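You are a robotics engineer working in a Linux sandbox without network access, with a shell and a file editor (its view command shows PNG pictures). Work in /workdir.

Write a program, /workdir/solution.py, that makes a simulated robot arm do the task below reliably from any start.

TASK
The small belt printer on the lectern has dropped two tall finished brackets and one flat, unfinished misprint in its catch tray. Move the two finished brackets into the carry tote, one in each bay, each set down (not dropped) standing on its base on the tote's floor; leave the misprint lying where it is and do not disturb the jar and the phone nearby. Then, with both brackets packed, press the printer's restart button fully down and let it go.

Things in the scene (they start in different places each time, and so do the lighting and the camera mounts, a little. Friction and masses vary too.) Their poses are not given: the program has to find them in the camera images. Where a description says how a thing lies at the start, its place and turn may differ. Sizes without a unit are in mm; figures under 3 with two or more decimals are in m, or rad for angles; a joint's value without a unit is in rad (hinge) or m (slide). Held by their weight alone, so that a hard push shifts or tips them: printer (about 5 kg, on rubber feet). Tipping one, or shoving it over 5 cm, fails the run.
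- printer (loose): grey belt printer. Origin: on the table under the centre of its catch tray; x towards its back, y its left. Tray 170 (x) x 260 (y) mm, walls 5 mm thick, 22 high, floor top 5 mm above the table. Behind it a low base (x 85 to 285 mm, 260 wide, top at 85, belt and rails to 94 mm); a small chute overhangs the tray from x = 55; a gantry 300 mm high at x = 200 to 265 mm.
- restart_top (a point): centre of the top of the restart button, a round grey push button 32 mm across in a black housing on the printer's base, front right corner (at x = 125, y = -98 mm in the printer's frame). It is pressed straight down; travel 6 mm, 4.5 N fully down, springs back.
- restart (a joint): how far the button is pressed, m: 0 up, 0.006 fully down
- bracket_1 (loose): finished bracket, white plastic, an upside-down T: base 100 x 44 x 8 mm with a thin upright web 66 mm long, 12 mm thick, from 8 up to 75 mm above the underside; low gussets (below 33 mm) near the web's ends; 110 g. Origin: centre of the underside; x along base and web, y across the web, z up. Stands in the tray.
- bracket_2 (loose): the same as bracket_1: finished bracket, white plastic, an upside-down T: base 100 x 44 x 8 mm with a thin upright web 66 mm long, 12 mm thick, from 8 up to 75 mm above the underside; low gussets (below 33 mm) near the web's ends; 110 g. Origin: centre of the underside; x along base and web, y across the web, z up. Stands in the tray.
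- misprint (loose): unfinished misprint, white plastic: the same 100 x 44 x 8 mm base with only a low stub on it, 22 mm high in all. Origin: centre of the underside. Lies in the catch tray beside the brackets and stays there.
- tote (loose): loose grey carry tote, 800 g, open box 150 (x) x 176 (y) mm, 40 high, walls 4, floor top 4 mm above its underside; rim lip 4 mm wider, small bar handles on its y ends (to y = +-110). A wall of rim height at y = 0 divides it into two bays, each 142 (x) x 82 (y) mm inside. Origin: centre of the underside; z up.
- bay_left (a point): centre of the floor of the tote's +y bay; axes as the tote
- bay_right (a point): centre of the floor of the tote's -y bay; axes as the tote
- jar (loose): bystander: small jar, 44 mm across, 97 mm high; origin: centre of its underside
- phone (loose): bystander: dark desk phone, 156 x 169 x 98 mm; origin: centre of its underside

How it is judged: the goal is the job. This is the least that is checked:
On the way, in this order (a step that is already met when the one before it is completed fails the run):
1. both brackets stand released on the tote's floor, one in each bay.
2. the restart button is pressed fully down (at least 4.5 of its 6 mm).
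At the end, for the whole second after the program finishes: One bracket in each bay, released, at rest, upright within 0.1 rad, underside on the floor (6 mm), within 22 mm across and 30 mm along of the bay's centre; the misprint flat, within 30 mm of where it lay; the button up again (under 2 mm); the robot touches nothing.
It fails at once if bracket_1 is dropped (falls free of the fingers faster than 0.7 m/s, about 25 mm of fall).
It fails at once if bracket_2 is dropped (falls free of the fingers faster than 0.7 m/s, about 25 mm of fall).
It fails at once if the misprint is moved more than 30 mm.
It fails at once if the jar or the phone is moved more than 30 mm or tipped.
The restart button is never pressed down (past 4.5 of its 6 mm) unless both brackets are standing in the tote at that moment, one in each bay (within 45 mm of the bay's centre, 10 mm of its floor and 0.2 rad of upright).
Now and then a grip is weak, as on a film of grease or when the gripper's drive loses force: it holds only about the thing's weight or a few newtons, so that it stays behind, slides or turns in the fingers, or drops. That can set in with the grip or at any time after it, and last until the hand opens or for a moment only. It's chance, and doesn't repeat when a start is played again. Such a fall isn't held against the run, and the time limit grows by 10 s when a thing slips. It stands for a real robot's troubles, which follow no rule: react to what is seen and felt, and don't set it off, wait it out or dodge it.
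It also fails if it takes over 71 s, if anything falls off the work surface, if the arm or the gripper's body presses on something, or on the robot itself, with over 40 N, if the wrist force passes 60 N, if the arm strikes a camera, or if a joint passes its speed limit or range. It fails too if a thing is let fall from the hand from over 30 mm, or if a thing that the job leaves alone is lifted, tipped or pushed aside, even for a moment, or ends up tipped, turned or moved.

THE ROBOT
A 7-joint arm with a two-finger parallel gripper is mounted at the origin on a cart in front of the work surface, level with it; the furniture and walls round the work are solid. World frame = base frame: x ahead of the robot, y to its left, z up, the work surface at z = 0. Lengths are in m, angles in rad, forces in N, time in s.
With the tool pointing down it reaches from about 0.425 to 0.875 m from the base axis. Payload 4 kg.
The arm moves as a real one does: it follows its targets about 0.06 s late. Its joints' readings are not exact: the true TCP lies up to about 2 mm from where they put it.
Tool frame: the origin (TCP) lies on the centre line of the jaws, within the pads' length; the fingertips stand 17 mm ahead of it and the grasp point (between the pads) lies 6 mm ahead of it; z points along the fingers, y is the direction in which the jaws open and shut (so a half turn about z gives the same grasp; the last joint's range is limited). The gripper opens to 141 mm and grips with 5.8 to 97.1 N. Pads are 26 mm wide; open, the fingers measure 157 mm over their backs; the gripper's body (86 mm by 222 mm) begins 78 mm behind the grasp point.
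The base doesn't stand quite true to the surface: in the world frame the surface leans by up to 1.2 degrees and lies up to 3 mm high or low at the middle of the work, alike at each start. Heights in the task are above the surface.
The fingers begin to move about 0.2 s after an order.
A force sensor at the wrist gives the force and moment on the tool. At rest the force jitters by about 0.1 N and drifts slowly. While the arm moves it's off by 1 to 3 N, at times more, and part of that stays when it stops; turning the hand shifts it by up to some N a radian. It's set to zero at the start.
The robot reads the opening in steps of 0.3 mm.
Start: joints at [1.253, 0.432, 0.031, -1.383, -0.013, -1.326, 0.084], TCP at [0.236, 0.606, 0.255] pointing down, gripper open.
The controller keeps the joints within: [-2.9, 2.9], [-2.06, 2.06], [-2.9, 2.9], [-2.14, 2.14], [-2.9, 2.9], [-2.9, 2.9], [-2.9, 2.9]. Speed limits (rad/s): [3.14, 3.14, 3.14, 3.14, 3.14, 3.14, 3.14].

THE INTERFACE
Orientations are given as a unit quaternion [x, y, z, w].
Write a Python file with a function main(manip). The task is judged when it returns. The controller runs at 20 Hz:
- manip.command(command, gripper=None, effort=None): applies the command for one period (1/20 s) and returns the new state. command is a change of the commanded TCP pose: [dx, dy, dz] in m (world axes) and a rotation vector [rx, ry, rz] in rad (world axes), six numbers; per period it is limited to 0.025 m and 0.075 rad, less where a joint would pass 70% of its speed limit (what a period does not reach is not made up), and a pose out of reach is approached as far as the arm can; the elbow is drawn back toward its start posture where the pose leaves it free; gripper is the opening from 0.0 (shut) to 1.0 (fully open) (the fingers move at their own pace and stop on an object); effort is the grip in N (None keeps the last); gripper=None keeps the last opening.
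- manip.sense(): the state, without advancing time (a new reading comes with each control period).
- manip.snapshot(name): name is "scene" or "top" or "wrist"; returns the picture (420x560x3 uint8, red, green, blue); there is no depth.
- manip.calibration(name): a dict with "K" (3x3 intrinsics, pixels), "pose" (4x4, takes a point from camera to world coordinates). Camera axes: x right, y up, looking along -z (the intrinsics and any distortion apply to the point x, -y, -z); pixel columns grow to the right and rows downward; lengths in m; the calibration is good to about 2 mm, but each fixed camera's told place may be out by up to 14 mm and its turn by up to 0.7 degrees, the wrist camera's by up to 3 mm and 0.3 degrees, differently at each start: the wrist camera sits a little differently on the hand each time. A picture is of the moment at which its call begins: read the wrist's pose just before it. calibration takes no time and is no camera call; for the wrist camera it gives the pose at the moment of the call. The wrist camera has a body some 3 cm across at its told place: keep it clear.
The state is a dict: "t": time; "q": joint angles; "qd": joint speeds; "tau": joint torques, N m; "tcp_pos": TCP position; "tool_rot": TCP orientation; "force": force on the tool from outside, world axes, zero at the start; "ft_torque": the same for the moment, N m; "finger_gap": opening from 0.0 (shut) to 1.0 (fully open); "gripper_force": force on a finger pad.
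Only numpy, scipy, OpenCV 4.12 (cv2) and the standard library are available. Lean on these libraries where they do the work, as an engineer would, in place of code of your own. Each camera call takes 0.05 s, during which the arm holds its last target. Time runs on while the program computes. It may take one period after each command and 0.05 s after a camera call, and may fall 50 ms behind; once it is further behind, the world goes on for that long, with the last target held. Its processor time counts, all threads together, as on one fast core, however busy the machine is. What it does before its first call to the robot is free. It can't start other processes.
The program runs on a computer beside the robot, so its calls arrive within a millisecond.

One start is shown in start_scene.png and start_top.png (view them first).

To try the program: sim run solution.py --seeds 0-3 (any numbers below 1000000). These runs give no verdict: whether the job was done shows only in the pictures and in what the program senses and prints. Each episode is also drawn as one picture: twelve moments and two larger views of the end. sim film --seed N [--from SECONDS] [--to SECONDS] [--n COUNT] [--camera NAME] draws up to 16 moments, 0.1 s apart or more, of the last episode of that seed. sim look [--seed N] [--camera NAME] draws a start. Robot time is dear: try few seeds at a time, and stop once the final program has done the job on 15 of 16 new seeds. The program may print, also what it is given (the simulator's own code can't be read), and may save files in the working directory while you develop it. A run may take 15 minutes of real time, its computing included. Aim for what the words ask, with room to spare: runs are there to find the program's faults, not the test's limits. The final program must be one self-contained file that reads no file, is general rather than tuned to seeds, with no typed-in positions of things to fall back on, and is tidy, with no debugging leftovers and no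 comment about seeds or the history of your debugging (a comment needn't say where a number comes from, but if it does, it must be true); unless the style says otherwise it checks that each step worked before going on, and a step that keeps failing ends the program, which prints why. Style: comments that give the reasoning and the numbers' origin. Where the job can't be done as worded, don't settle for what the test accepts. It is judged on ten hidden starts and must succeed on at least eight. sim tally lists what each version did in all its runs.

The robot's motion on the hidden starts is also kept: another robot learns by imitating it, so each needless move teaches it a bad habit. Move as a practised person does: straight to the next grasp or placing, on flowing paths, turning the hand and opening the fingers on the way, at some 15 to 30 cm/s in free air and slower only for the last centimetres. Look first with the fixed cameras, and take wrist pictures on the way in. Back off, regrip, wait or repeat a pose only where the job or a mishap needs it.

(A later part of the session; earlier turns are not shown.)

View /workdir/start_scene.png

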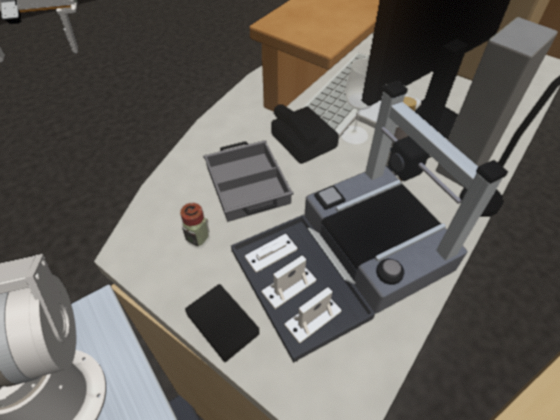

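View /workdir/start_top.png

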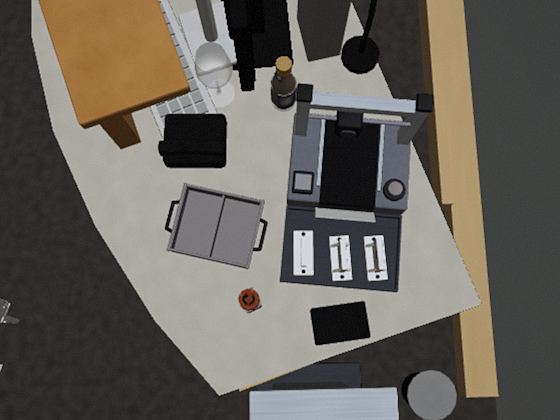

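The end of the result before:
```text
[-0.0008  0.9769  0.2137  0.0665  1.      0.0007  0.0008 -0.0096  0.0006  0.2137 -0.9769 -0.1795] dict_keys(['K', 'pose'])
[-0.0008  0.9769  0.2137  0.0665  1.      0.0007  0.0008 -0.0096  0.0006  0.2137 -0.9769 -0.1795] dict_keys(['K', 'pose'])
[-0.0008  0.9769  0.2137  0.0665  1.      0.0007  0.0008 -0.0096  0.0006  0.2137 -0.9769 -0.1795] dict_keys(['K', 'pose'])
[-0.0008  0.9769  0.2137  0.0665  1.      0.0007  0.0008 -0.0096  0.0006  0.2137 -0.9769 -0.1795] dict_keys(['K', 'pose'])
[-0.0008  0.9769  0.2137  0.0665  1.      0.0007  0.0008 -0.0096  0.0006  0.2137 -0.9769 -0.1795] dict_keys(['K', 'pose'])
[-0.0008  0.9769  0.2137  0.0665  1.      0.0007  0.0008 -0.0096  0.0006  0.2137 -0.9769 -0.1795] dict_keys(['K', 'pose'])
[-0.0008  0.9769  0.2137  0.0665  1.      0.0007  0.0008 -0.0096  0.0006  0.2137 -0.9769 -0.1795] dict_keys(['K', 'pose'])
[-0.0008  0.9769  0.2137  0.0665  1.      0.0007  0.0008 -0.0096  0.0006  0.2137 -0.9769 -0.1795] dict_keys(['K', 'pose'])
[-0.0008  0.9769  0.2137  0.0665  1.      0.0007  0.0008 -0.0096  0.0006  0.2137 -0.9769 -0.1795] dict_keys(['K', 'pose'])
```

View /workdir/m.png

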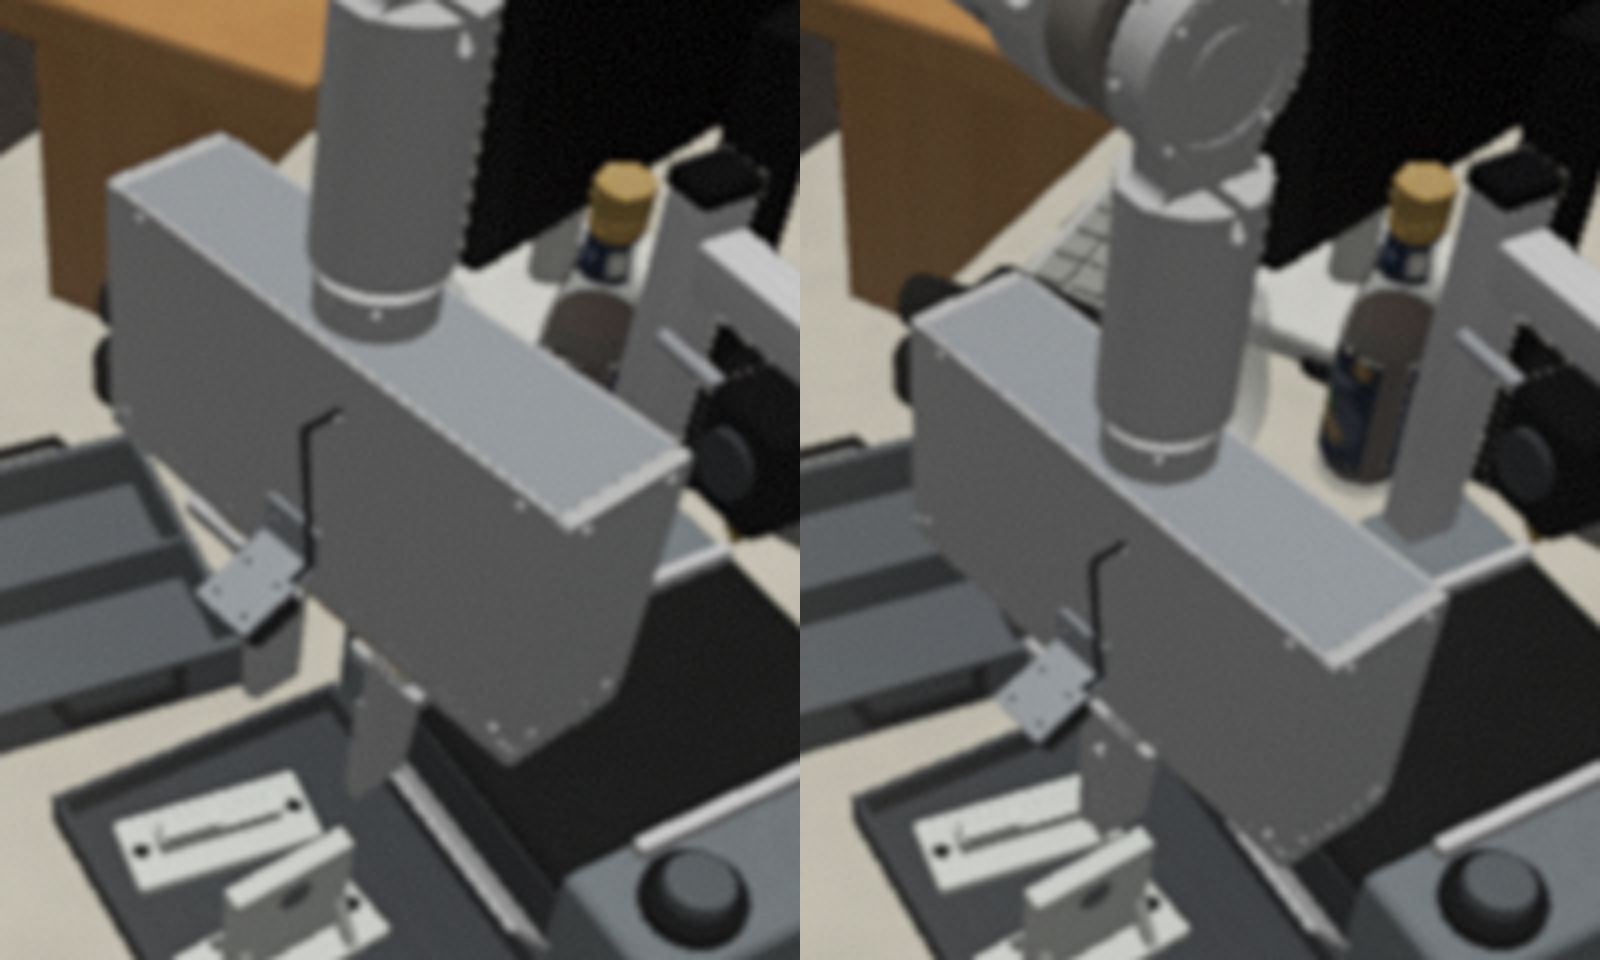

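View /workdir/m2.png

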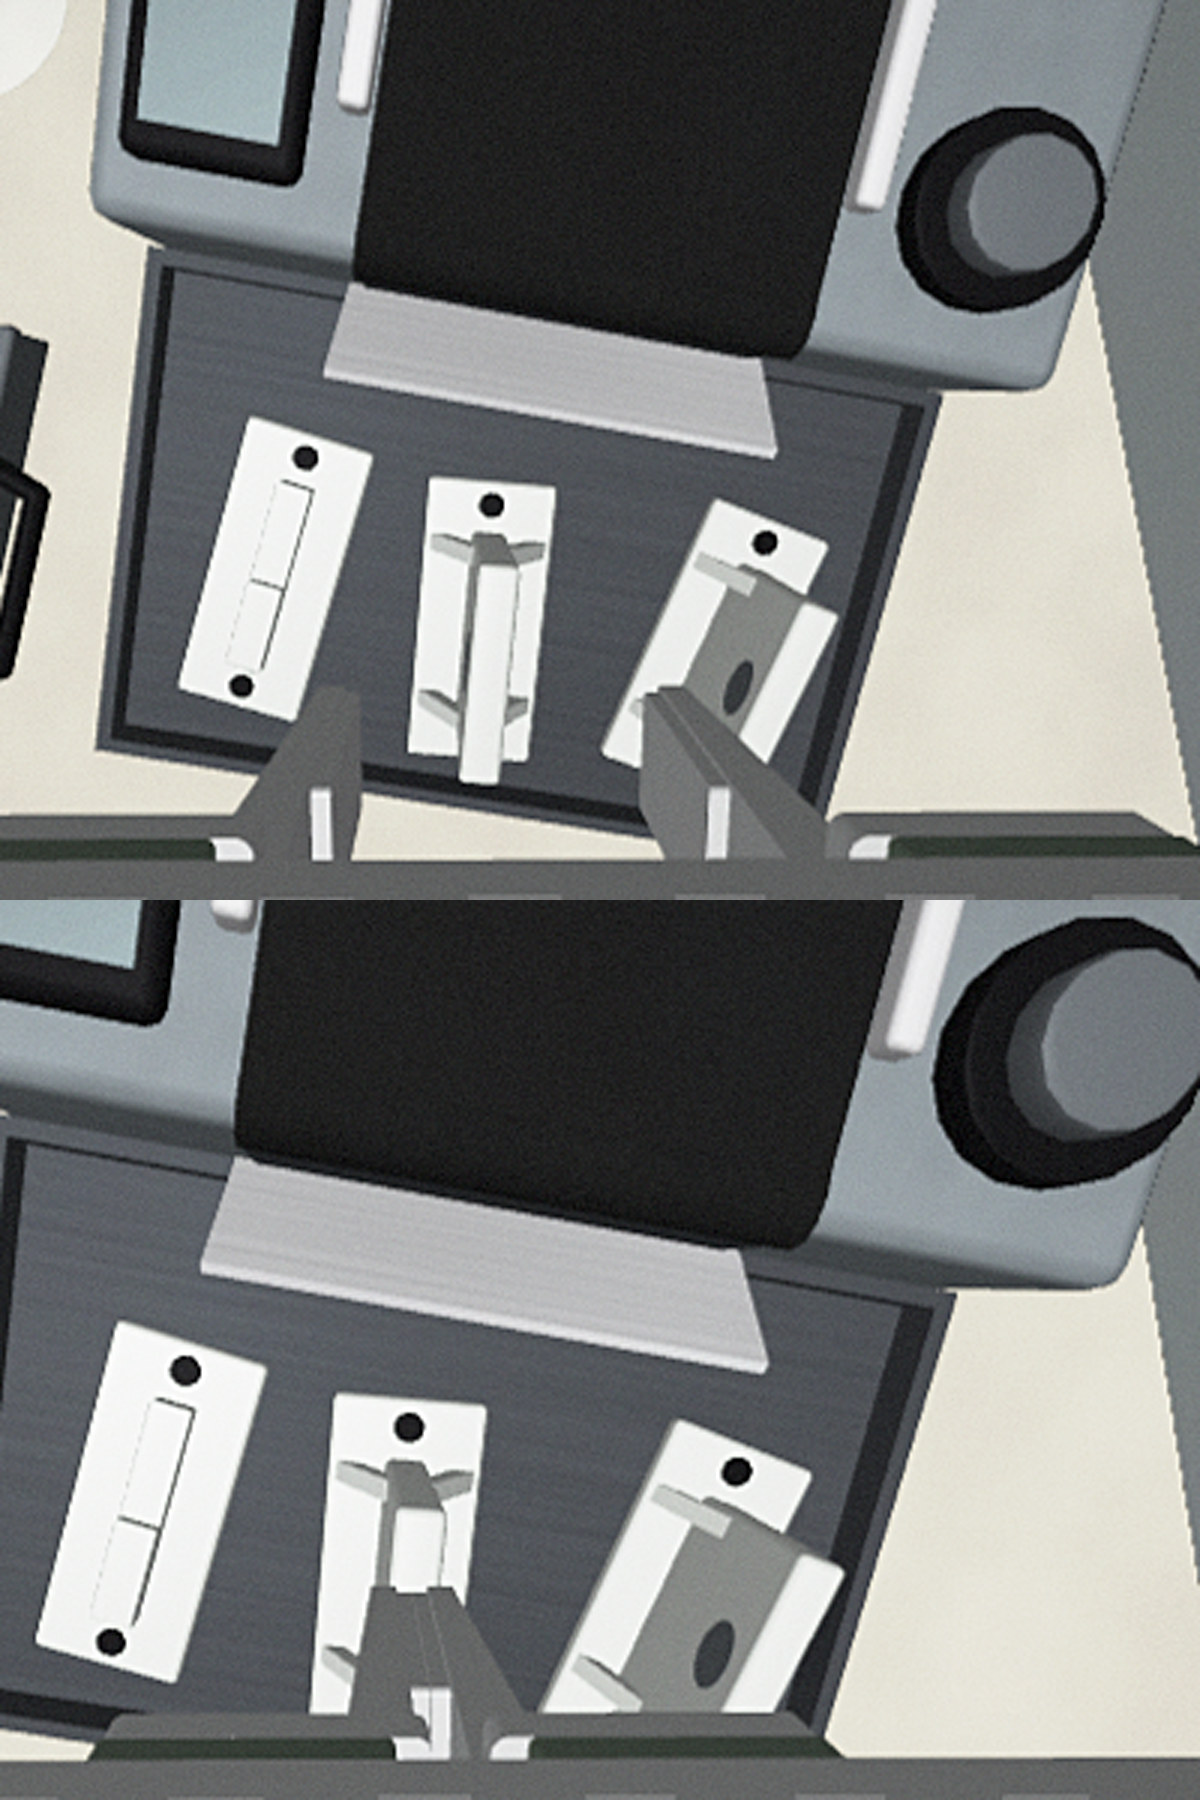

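```bash
cd /workdir; cat > dev/vis.py <<'E'
import itertools

import cv2
import numpy as np
from scipy.spatial.transform import Rotation

cv2.setNumThreads(1)
MM = 1e-3
UP = np.array([0.0, 0.0, 1.0])


def pose(p=(0, 0, 0), R=np.eye(3)):
    T = np.eye(4)
    T[:3, :3], T[:3, 3] = R, p
    return T


def rot(vector):
    return Rotation.from_rotvec(vector).as_matrix()


def rotvec(R):
    return Rotation.from_matrix(R).as_rotvec()


def apply(T, points):
    return np.asarray(points) @ T[:3, :3].T + T[:3, 3]


def yaw_of(T):
    return np.arctan2(T[1, 0], T[0, 0])


def unit(v):
    return v / np.linalg.norm(v, axis=-1, keepdims=True)


class Model:
    """A thing as boxes: rows of x0, x1, y0, y1, z0, z1 in mm and a brightness (table = 1)."""

    def __init__(self, rows, spacing=8):
        rows = np.array(rows, float)
        self.lo, self.hi, self.tone = rows[:, 0:6:2] * MM, rows[:, 1:6:2] * MM, rows[:, 6]
        points, tangents = [], []
        for lo, hi in zip(self.lo, self.hi):
            for axis in range(3):
                n = int((hi - lo)[axis] / (spacing * MM))
                others = [a for a in range(3) if a != axis]
                for corner in itertools.product(*[(lo[a], hi[a]) for a in others]):
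                    p = np.zeros((n, 3))
                    p[:, others] = corner
                    p[:, axis] = lo[axis] + (hi - lo)[axis] * (np.arange(n) + 0.5) / max(n, 1)
                    points.append(p)
                    tangents.append(np.tile(np.eye(3)[axis], (n, 1)))
        self.points, self.tangents = np.vstack(points), np.vstack(tangents)


def mirrored(*rows):
    """The boxes and their mirror images in y."""
    return [list(r) for r in rows] + [[r[0], r[1], -r[3], -r[2], *r[4:]] for r in rows]


BASE = [-50, 50, -22, 22, 0, 8, 1.1]
HOLES = [[38, 44, -3, 3, 7, 8.2, 0.1], [-44, -38, -3, 3, 7, 8.2, 0.1]]
BRACKET = Model([BASE, [-33, 33, -6, 6, 8, 75, 1.1]] + HOLES, 4)
MISPRINT = Model([BASE] + HOLES, 4)
TOTE = Model([[-75, 75, -88, 88, 0, 4, 0.6], [-71, 71, -2, 2, 4, 40, 0.6],
              [71, 75, -88, 88, 0, 40, 0.6], [-75, -71, -88, 88, 0, 40, 0.6],
              [71, 79, -92, 92, 37, 40, 0.6], [-79, -71, -92, 92, 37, 40, 0.6]]
             + mirrored([-75, 75, 84, 88, 0, 40, 0.6], [-79, 79, 84, 92, 37, 40, 0.6],
                        [-34, 34, 103, 110, 27, 34, 0.1]), 10)
PRINTER = Model([[-85, 85, -130, 130, 0, 5, 0.35], [-85, -80, -130, 130, 0, 22, 0.35],
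                 [80, 85, -130, 130, 0, 22, 0.35], [85, 285, -130, 130, 0, 85, 0.65],
                 [80, 280, -62, 62, 55, 90, 0.12], [55, 85, -62, 62, 45, 50, 0.85],
                 [103, 147, -120, -76, 85, 103, 0.12]]
                + mirrored([-85, 85, 125, 130, 0, 22, 0.35]), 10)


def cast(eye, rays, scene):
    """Distance to, and brightness of, the first box on each ray; scene lists (model, pose)."""
    depth, tone = np.full(len(rays), 9.0), np.ones(len(rays))
    rows = np.arange(len(rays))
    for model, T in scene:
        R = T[:3, :3]
        origin, d = (eye - T[:3, 3]) @ R, (rays @ R).astype(np.float32)
        inverse = 1 / np.where(np.abs(d) < 1e-9, 1e-9, d).T[:, None, :]
        a = (model.lo - origin).T.astype(np.float32)[:, :, None] * inverse
        b = (model.hi - origin).T.astype(np.float32)[:, :, None] * inverse
        enter = np.minimum(a, b)
        near = enter.max(0)
        near[(near > np.maximum(a, b).min(0)) | (near < 0)] = 9.0
        box = near.argmin(0)
        near, face = near[box, rows], enter[:, box, rows].argmax(0)
        facing_up = np.clip(-np.sign(d[rows, face]) * R[2, face], 0, 1)
        hit = near < depth
        depth[hit] = near[hit]
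        tone[hit] = (model.tone[box] * (0.5 + 0.5 * facing_up))[hit]
    return depth, tone


class View:
    def __init__(self, image, calibration, hand=()):
        self.rgb, self.K, self.hand = image, np.array(calibration["K"]), list(hand)
        self.T = np.array(calibration["pose"]) @ np.diag([1.0, -1, -1, 1])
        self.grey = cv2.GaussianBlur(cv2.cvtColor(image, cv2.COLOR_RGB2GRAY).astype(np.float32), (0, 0), 0.7)

    @property
    def eye(self):
        return self.T[:3, 3]

    def project(self, points):
        p = (np.asarray(points) - self.eye) @ self.T[:3, :3] @ self.K.T
        return p[..., :2] / p[..., 2:]

    def rays(self, pixels):
        p = np.c_[np.reshape(pixels, (-1, 2)), np.ones(np.size(pixels) // 2)]
        return unit(p @ np.linalg.inv(self.K).T @ self.T[:3, :3].T)

    def on_plane(self, pixels, z):
        d = self.rays(pixels)
        return self.eye + d * (z - self.eye[2]) / d[:, 2:]

    def inside(self, pixels, margin=0):
        return np.all((pixels >= margin) & (pixels < np.array(self.grey.shape[::-1]) - 1 - margin), axis=-1)

    def sample(self, pixels, image=None):
        flat = pixels.astype(np.float32).reshape(len(pixels), -1, 2)
        out = cv2.remap(self.grey if image is None else image, flat, None, cv2.INTER_LINEAR, borderMode=cv2.BORDER_REPLICATE)
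        return out.reshape(pixels.shape[:-1])


def visible_edges(view, model, T, others=()):
    """Model edge points that should show as a step in brightness, with image normals towards the bright side."""
    P = apply(T, model.points)
    px = view.project(P)
    along = view.project(P + model.tangents @ T[:3, :3].T * MM) - px
    keep = np.flatnonzero(view.inside(px, 6))
    P, px, normal = P[keep], px[keep], unit(along[keep] + 1e-9) @ [[0, 1], [-1, 0]]
    distance = np.linalg.norm(P - view.eye, axis=1)
    scene = [(model, T), *others, *view.hand]
    seen = cast(view.eye, unit(P - view.eye), scene)[0] > distance - 0.5 * MM
    keep, px, normal = keep[seen], px[seen], normal[seen]
    sides = np.vstack([px + s * normal for s in (0.3, -0.3, 1.5, -1.5)])
    tone = cast(view.eye, view.rays(sides), scene)[1].reshape(4, -1)
    step, wide_step = tone[0] - tone[1], tone[2] - tone[3]
    good = (np.abs(step) > 0.13) & (wide_step * np.sign(step) > 0.7 * np.abs(step)) & (np.abs(wide_step) < 1.6 * np.abs(step))
    return model.points[keep[good]], (normal * np.sign(step)[:, None])[good]


def shift_search(view, model, T, others, reach, step=2.5 * MM):
    """Slide the model over the table to where its edges meet the picture's best."""
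    points, normal = visible_edges(view, model, T, others)
    if len(points) < 20:
        return T
    P = apply(T, points)
    px = view.project(P)
    J = np.stack([view.project(P + e * MM) - px for e in np.eye(3)[:2]], 1) / MM
    g = np.arange(-reach, reach + 1e-9, step)
    shifts = np.array(list(itertools.product(g, g)))
    at = px[:, None] + shifts @ J
    rise = view.sample(at + 2.5 * normal[:, None]) - view.sample(at - 2.5 * normal[:, None])
    return pose([*shifts[np.clip(rise, -20, 40).sum(0).argmax()], 0]) @ T


def fit(view, model, T, others=(), sigma=(0.02, 0.02, 0.005, 0.004, 0.004, 0.2), reaches=(6, 4, 3, 2)):
    """Gauss-Newton fit; returns pose and share of edges found."""
    start, share = T, 0.0
    for k, reach in enumerate(reaches):
        if k % 2 == 0:
            points, normal = visible_edges(view, model, T, others)
            if len(points) < 20:
                return start, 0.0
        px = view.project(apply(T, points))
        s = np.arange(-reach - 1, reach + 1.1, 0.5)
        profile = view.sample(px[:, None] + s[:, None] * normal[:, None])
        rise, s = profile[:, 2:] - profile[:, :-2], s[1:-1]
        i = 1 + (rise * (1 - 0.4 * (s / reach) ** 2))[:, 1:-1].argmax(1)
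        a, b, c = (rise[np.arange(len(i)), i + j] for j in (-1, 0, 1))
        offset = s[i] + np.clip(0.25 * (c - a) / np.maximum(2 * b - a - c, 1e-3), -0.5, 0.5)
        found, target = b > 4, px + offset[:, None] * normal
        for _ in range(3):
            P = apply(T, points)
            px = view.project(P)
            gradient = np.stack([((view.project(P + e * 1e-4) - px) * normal).sum(1) for e in np.eye(3)], 1) / 1e-4
            J = np.hstack([gradient, np.cross(P - T[:3, 3], gradient)])
            r = ((target - px) * normal).sum(1)
            w = found / (1 + (r / (0.3 * reach)) ** 2) ** 2
            prior = 1 / np.square(sigma)
            moved = np.r_[T[:3, 3] - start[:3, 3], rotvec(T[:3, :3] @ start[:3, :3].T)]
            d = np.linalg.solve(J.T * w @ J + np.diag(prior), J.T * w @ r - prior * moved)
            T = pose(T[:3, 3] + d[:3], rot(d[3:]) @ T[:3, :3])
        share = np.mean(found & (np.abs(r) < 1.2))
    return T, share


def search_table(top, model, yaws, half, centre, height):
    cell = 6 * MM
    def plan(c, hx, hy):
        x, y = np.meshgrid(np.arange(-hx, hx + 1), np.arange(-hy, hy + 1))
        return np.dstack([c[0] + x * cell, c[1] + y * cell, np.full(x.shape, height)])
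    middle = top.on_plane(top.K[:2, 2], height)[0]
    area = plan(middle, 75, 90)
    picture = top.sample(top.project(area), cv2.GaussianBlur(top.grey, (0, 0), 1.2))
    n = int(half / cell)
    grid = plan(middle, n, n)
    best = (-1, None)
    for yaw in yaws:
        R = rot(UP * yaw)
        T = pose(middle * [1, 1, 0] - R @ centre, R)
        depth, tone = cast(top.eye, unit(grid.reshape(-1, 3) - top.eye), [(model, T)])
        mask = cv2.dilate((depth < 9).astype(np.uint8).reshape(grid.shape[:2]), np.ones((7, 7)))
        template = cv2.GaussianBlur(tone.reshape(mask.shape).astype(np.float32), (0, 0), 0.7)
        score = np.nan_to_num(cv2.matchTemplate(picture, template, cv2.TM_CCOEFF_NORMED, mask=mask), posinf=0)
        _, value, _, (i, j) = cv2.minMaxLoc(score)
        if value > best[0]:
            best = value, pose(area[j + n, i + n] - middle) @ T
    return best
E
cat > dev/draw.py <<'E'
import cv2,numpy as np
def draw(S,view,items,f=3):
    im=cv2.resize(np.ascontiguousarray(view.rgb[...,::-1]),None,fx=f,fy=f,interpolation=cv2.INTER_CUBIC)
    for k,(m,T) in enumerate(items):
        p,n=S.visible_edges(view,m,T,items[:k]+items[k+1:])
        if len(p):
            for u in view.project(S.apply(T,p)): cv2.circle(im,tuple(np.round((u+.5)*f-.5).astype(int).tolist()),1,(0,0,255),-1)
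    return im
E
cat > dev/t1.py <<'E'
import sys,pickle,time; sys.path.insert(0,'dev')
import vis as S; from vis import *; from draw import draw
np.set_printoptions(precision=4,suppress=True,linewidth=200)
for k in range(12):
    d=pickle.load(open(f'data/cap{k}.pkl','rb')); top=View(d['top'],d['top_c'])
    t=time.process_time()
    a,P=search_table(top,PRINTER,np.radians(np.arange(-42,43,6)),.25,np.array([.1,0,0]),.03)
    b,T=search_table(top,TOTE,np.radians(np.arange(-90,90,7.5)),.14,np.zeros(3),.03)
    t1=time.process_time()
    sg=(.02,.02,1e-4,1e-4,1e-4,.2)
    P,c=fit(top,PRINTER,P,sigma=sg);T,e=fit(top,TOTE,T,sigma=sg)
    print(k,np.array([a,b,c,e]),P[:3,3],round(yaw_of(P),2),T[:3,3],round(yaw_of(T),2),round(t1-t,3),round(time.process_time()-t1,3))
    if k==0: P0,T0=P,T
L,log=pickle.load(open('data/fly0.pkl','rb'))
ims=[]
for i in (4,5,6,7,8,11,13):
    v=View(L[i][3],L[i][2]); Tt=pose(L[i][1]['tcp_pos'],Rotation.from_quat(L[i][1]['tool_rot']).as_matrix())
    g=L[i][1]['finger_gap']*70.5
    v.hand=[(Model(mirrored([-16,16,g-2,g+12,-75,20,.4],[-48,48,0,115,-150,-70,.4])),Tt)]
    t=time.process_time()
    P,c=fit(v,PRINTER,shift_search(v,PRINTER,P0,[],.03),sigma=(.02,.02,.01,.02,.02,.2));T,e=fit(v,TOTE,shift_search(v,TOTE,T0,[],.03),sigma=(.02,.02,.01,.02,.02,.2))
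    print(i,round(c,2),round(e,2),P[:3,3],rotvec(P[:3,:3]),T[:3,3],rotvec(T[:3,:3]),round(time.process_time()-t,3))
    if i in(7,13): ims.append(draw(S,v,[(PRINTER,P),(TOTE,T)])[:870])
cv2.imwrite('m.png',np.vstack(ims))
ims=[cv2.resize(np.hstack([w[215:295,130:200],w[215:295,395:465]])[...,::-1],None,fx=4,fy=4,interpolation=cv2.INTER_NEAREST) for w in [pickle.load(open(f'data/cap{k}.pkl','rb'))['wrist'] for k in range(12)]]
cv2.imwrite('m2.png',np.vstack([np.hstack(ims[i:i+3]) for i in range(0,12,3)]))
E
OMP_NUM_THREADS=1 python3 dev/t1.py
```

View /workdir/m.png

View /workdir/m2.png

```text
0 [0.6371 0.9282 0.8239 0.9725] [ 0.5128 -0.0621  0.    ] -0.18 [0.5461 0.199  0.    ] -0.3 0.391 0.024
1 [0.6629 0.8242 0.8194 0.8557] [ 0.4825 -0.0261 -0.    ] -0.08 [ 0.4843  0.3487 -0.    ] 0.19 0.409 0.03
2 [0.6349 0.9069 0.8682 0.9853] [ 0.5139 -0.0356  0.    ] -0.03 [0.5002 0.315  0.    ] -0.24 0.425 0.03
3 [0.6386 0.8393 0.8605 0.97  ] [ 0.4687 -0.0282  0.    ] 0.13 [0.4882 0.2908 0.    ] -0.35 0.372 0.025
4 [0.5864 0.8274 0.6643 0.9614] [ 0.5105 -0.0383 -0.    ] -0.16 [ 0.4107  0.2518 -0.    ] 0.17 0.35 0.027
5 [0.6185 0.7585 0.8715 0.9673] [ 0.4893 -0.0325 -0.    ] 0.01 [ 0.4783  0.2849 -0.    ] -0.15 0.381 0.023
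6 [0.6243 0.636  0.8429 0.188 ] [0.4671 0.0116 0.    ] 0.13 [ 0.6342  0.2943 -0.    ] -1.58 0.357 0.023
7 [0.6092 0.7248 0.8424 0.958 ] [ 0.508  -0.0181 -0.    ] -0.09 [0.4794 0.3204 0.    ] 0.0 0.463 0.032
8 [0.6016 0.7463 0.8083 0.9673] [ 0.479  -0.0659  0.    ] -0.01 [0.4853 0.3034 0.    ] 0.53 0.456 0.032
9 [0.629  0.637  0.8295 0.2374] [ 0.4609 -0.0167  0.    ] 0.2 [ 0.6906  0.3007 -0.    ] -1.55 0.482 0.036
10 [0.5778 0.9118 0.8028 0.8   ] [ 0.5208 -0.0599 -0.    ] -0.13 [0.4727 0.2875 0.    ] 0.36 0.47 0.033
11 [0.644  0.9205 0.8204 0.7773] [ 0.5023 -0.0057 -0.    ] -0.26 [ 0.458   0.2672 -0.    ] -0.18 0.491 0.033
4 0.75 0.85 [ 0.5046 -0.0582 -0.0009] [ 0.0063 -0.0029 -0.1747] [0.5355 0.2031 0.0028] [ 0.0121 -0.0046 -0.2908] 0.053
5 0.77 0.87 [ 0.5048 -0.0581 -0.0025] [ 0.0117  0.0009 -0.1776] [0.5355 0.2032 0.0036] [ 0.0068 -0.0016 -0.2909] 0.047
6 0.83 0.82 [ 0.5068 -0.0606 -0.013 ] [ 0.0224  0.0016 -0.171 ] [0.5416 0.2014 0.004 ] [ 0.0011 -0.0033 -0.2912] 0.048
7 0.82 0.8 [ 0.5062 -0.0582 -0.0008] [-0.0123  0.0073 -0.1757] [0.5345 0.2036 0.0046] [ 0.0213 -0.007  -0.2904] 0.05
8 0.6 0.85 [ 0.5058 -0.0577  0.0031] [-0.0135  0.004  -0.1752] [ 0.5363  0.2071 -0.0072] [-0.0052 -0.0039 -0.2907] 0.042
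11 0.63 0.9 [ 0.5063 -0.0582  0.0028] [-0.017  -0.0053 -0.1764] [0.5358 0.2007 0.0072] [ 0.0018 -0.0036 -0.2887] 0.036
13 0.72 0.0 [ 0.5046 -0.0603  0.0015] [-0.029  -0.0087 -0.1739] [0.5461 0.199  0.    ] [ 0.     -0.     -0.3009] 0.022
```

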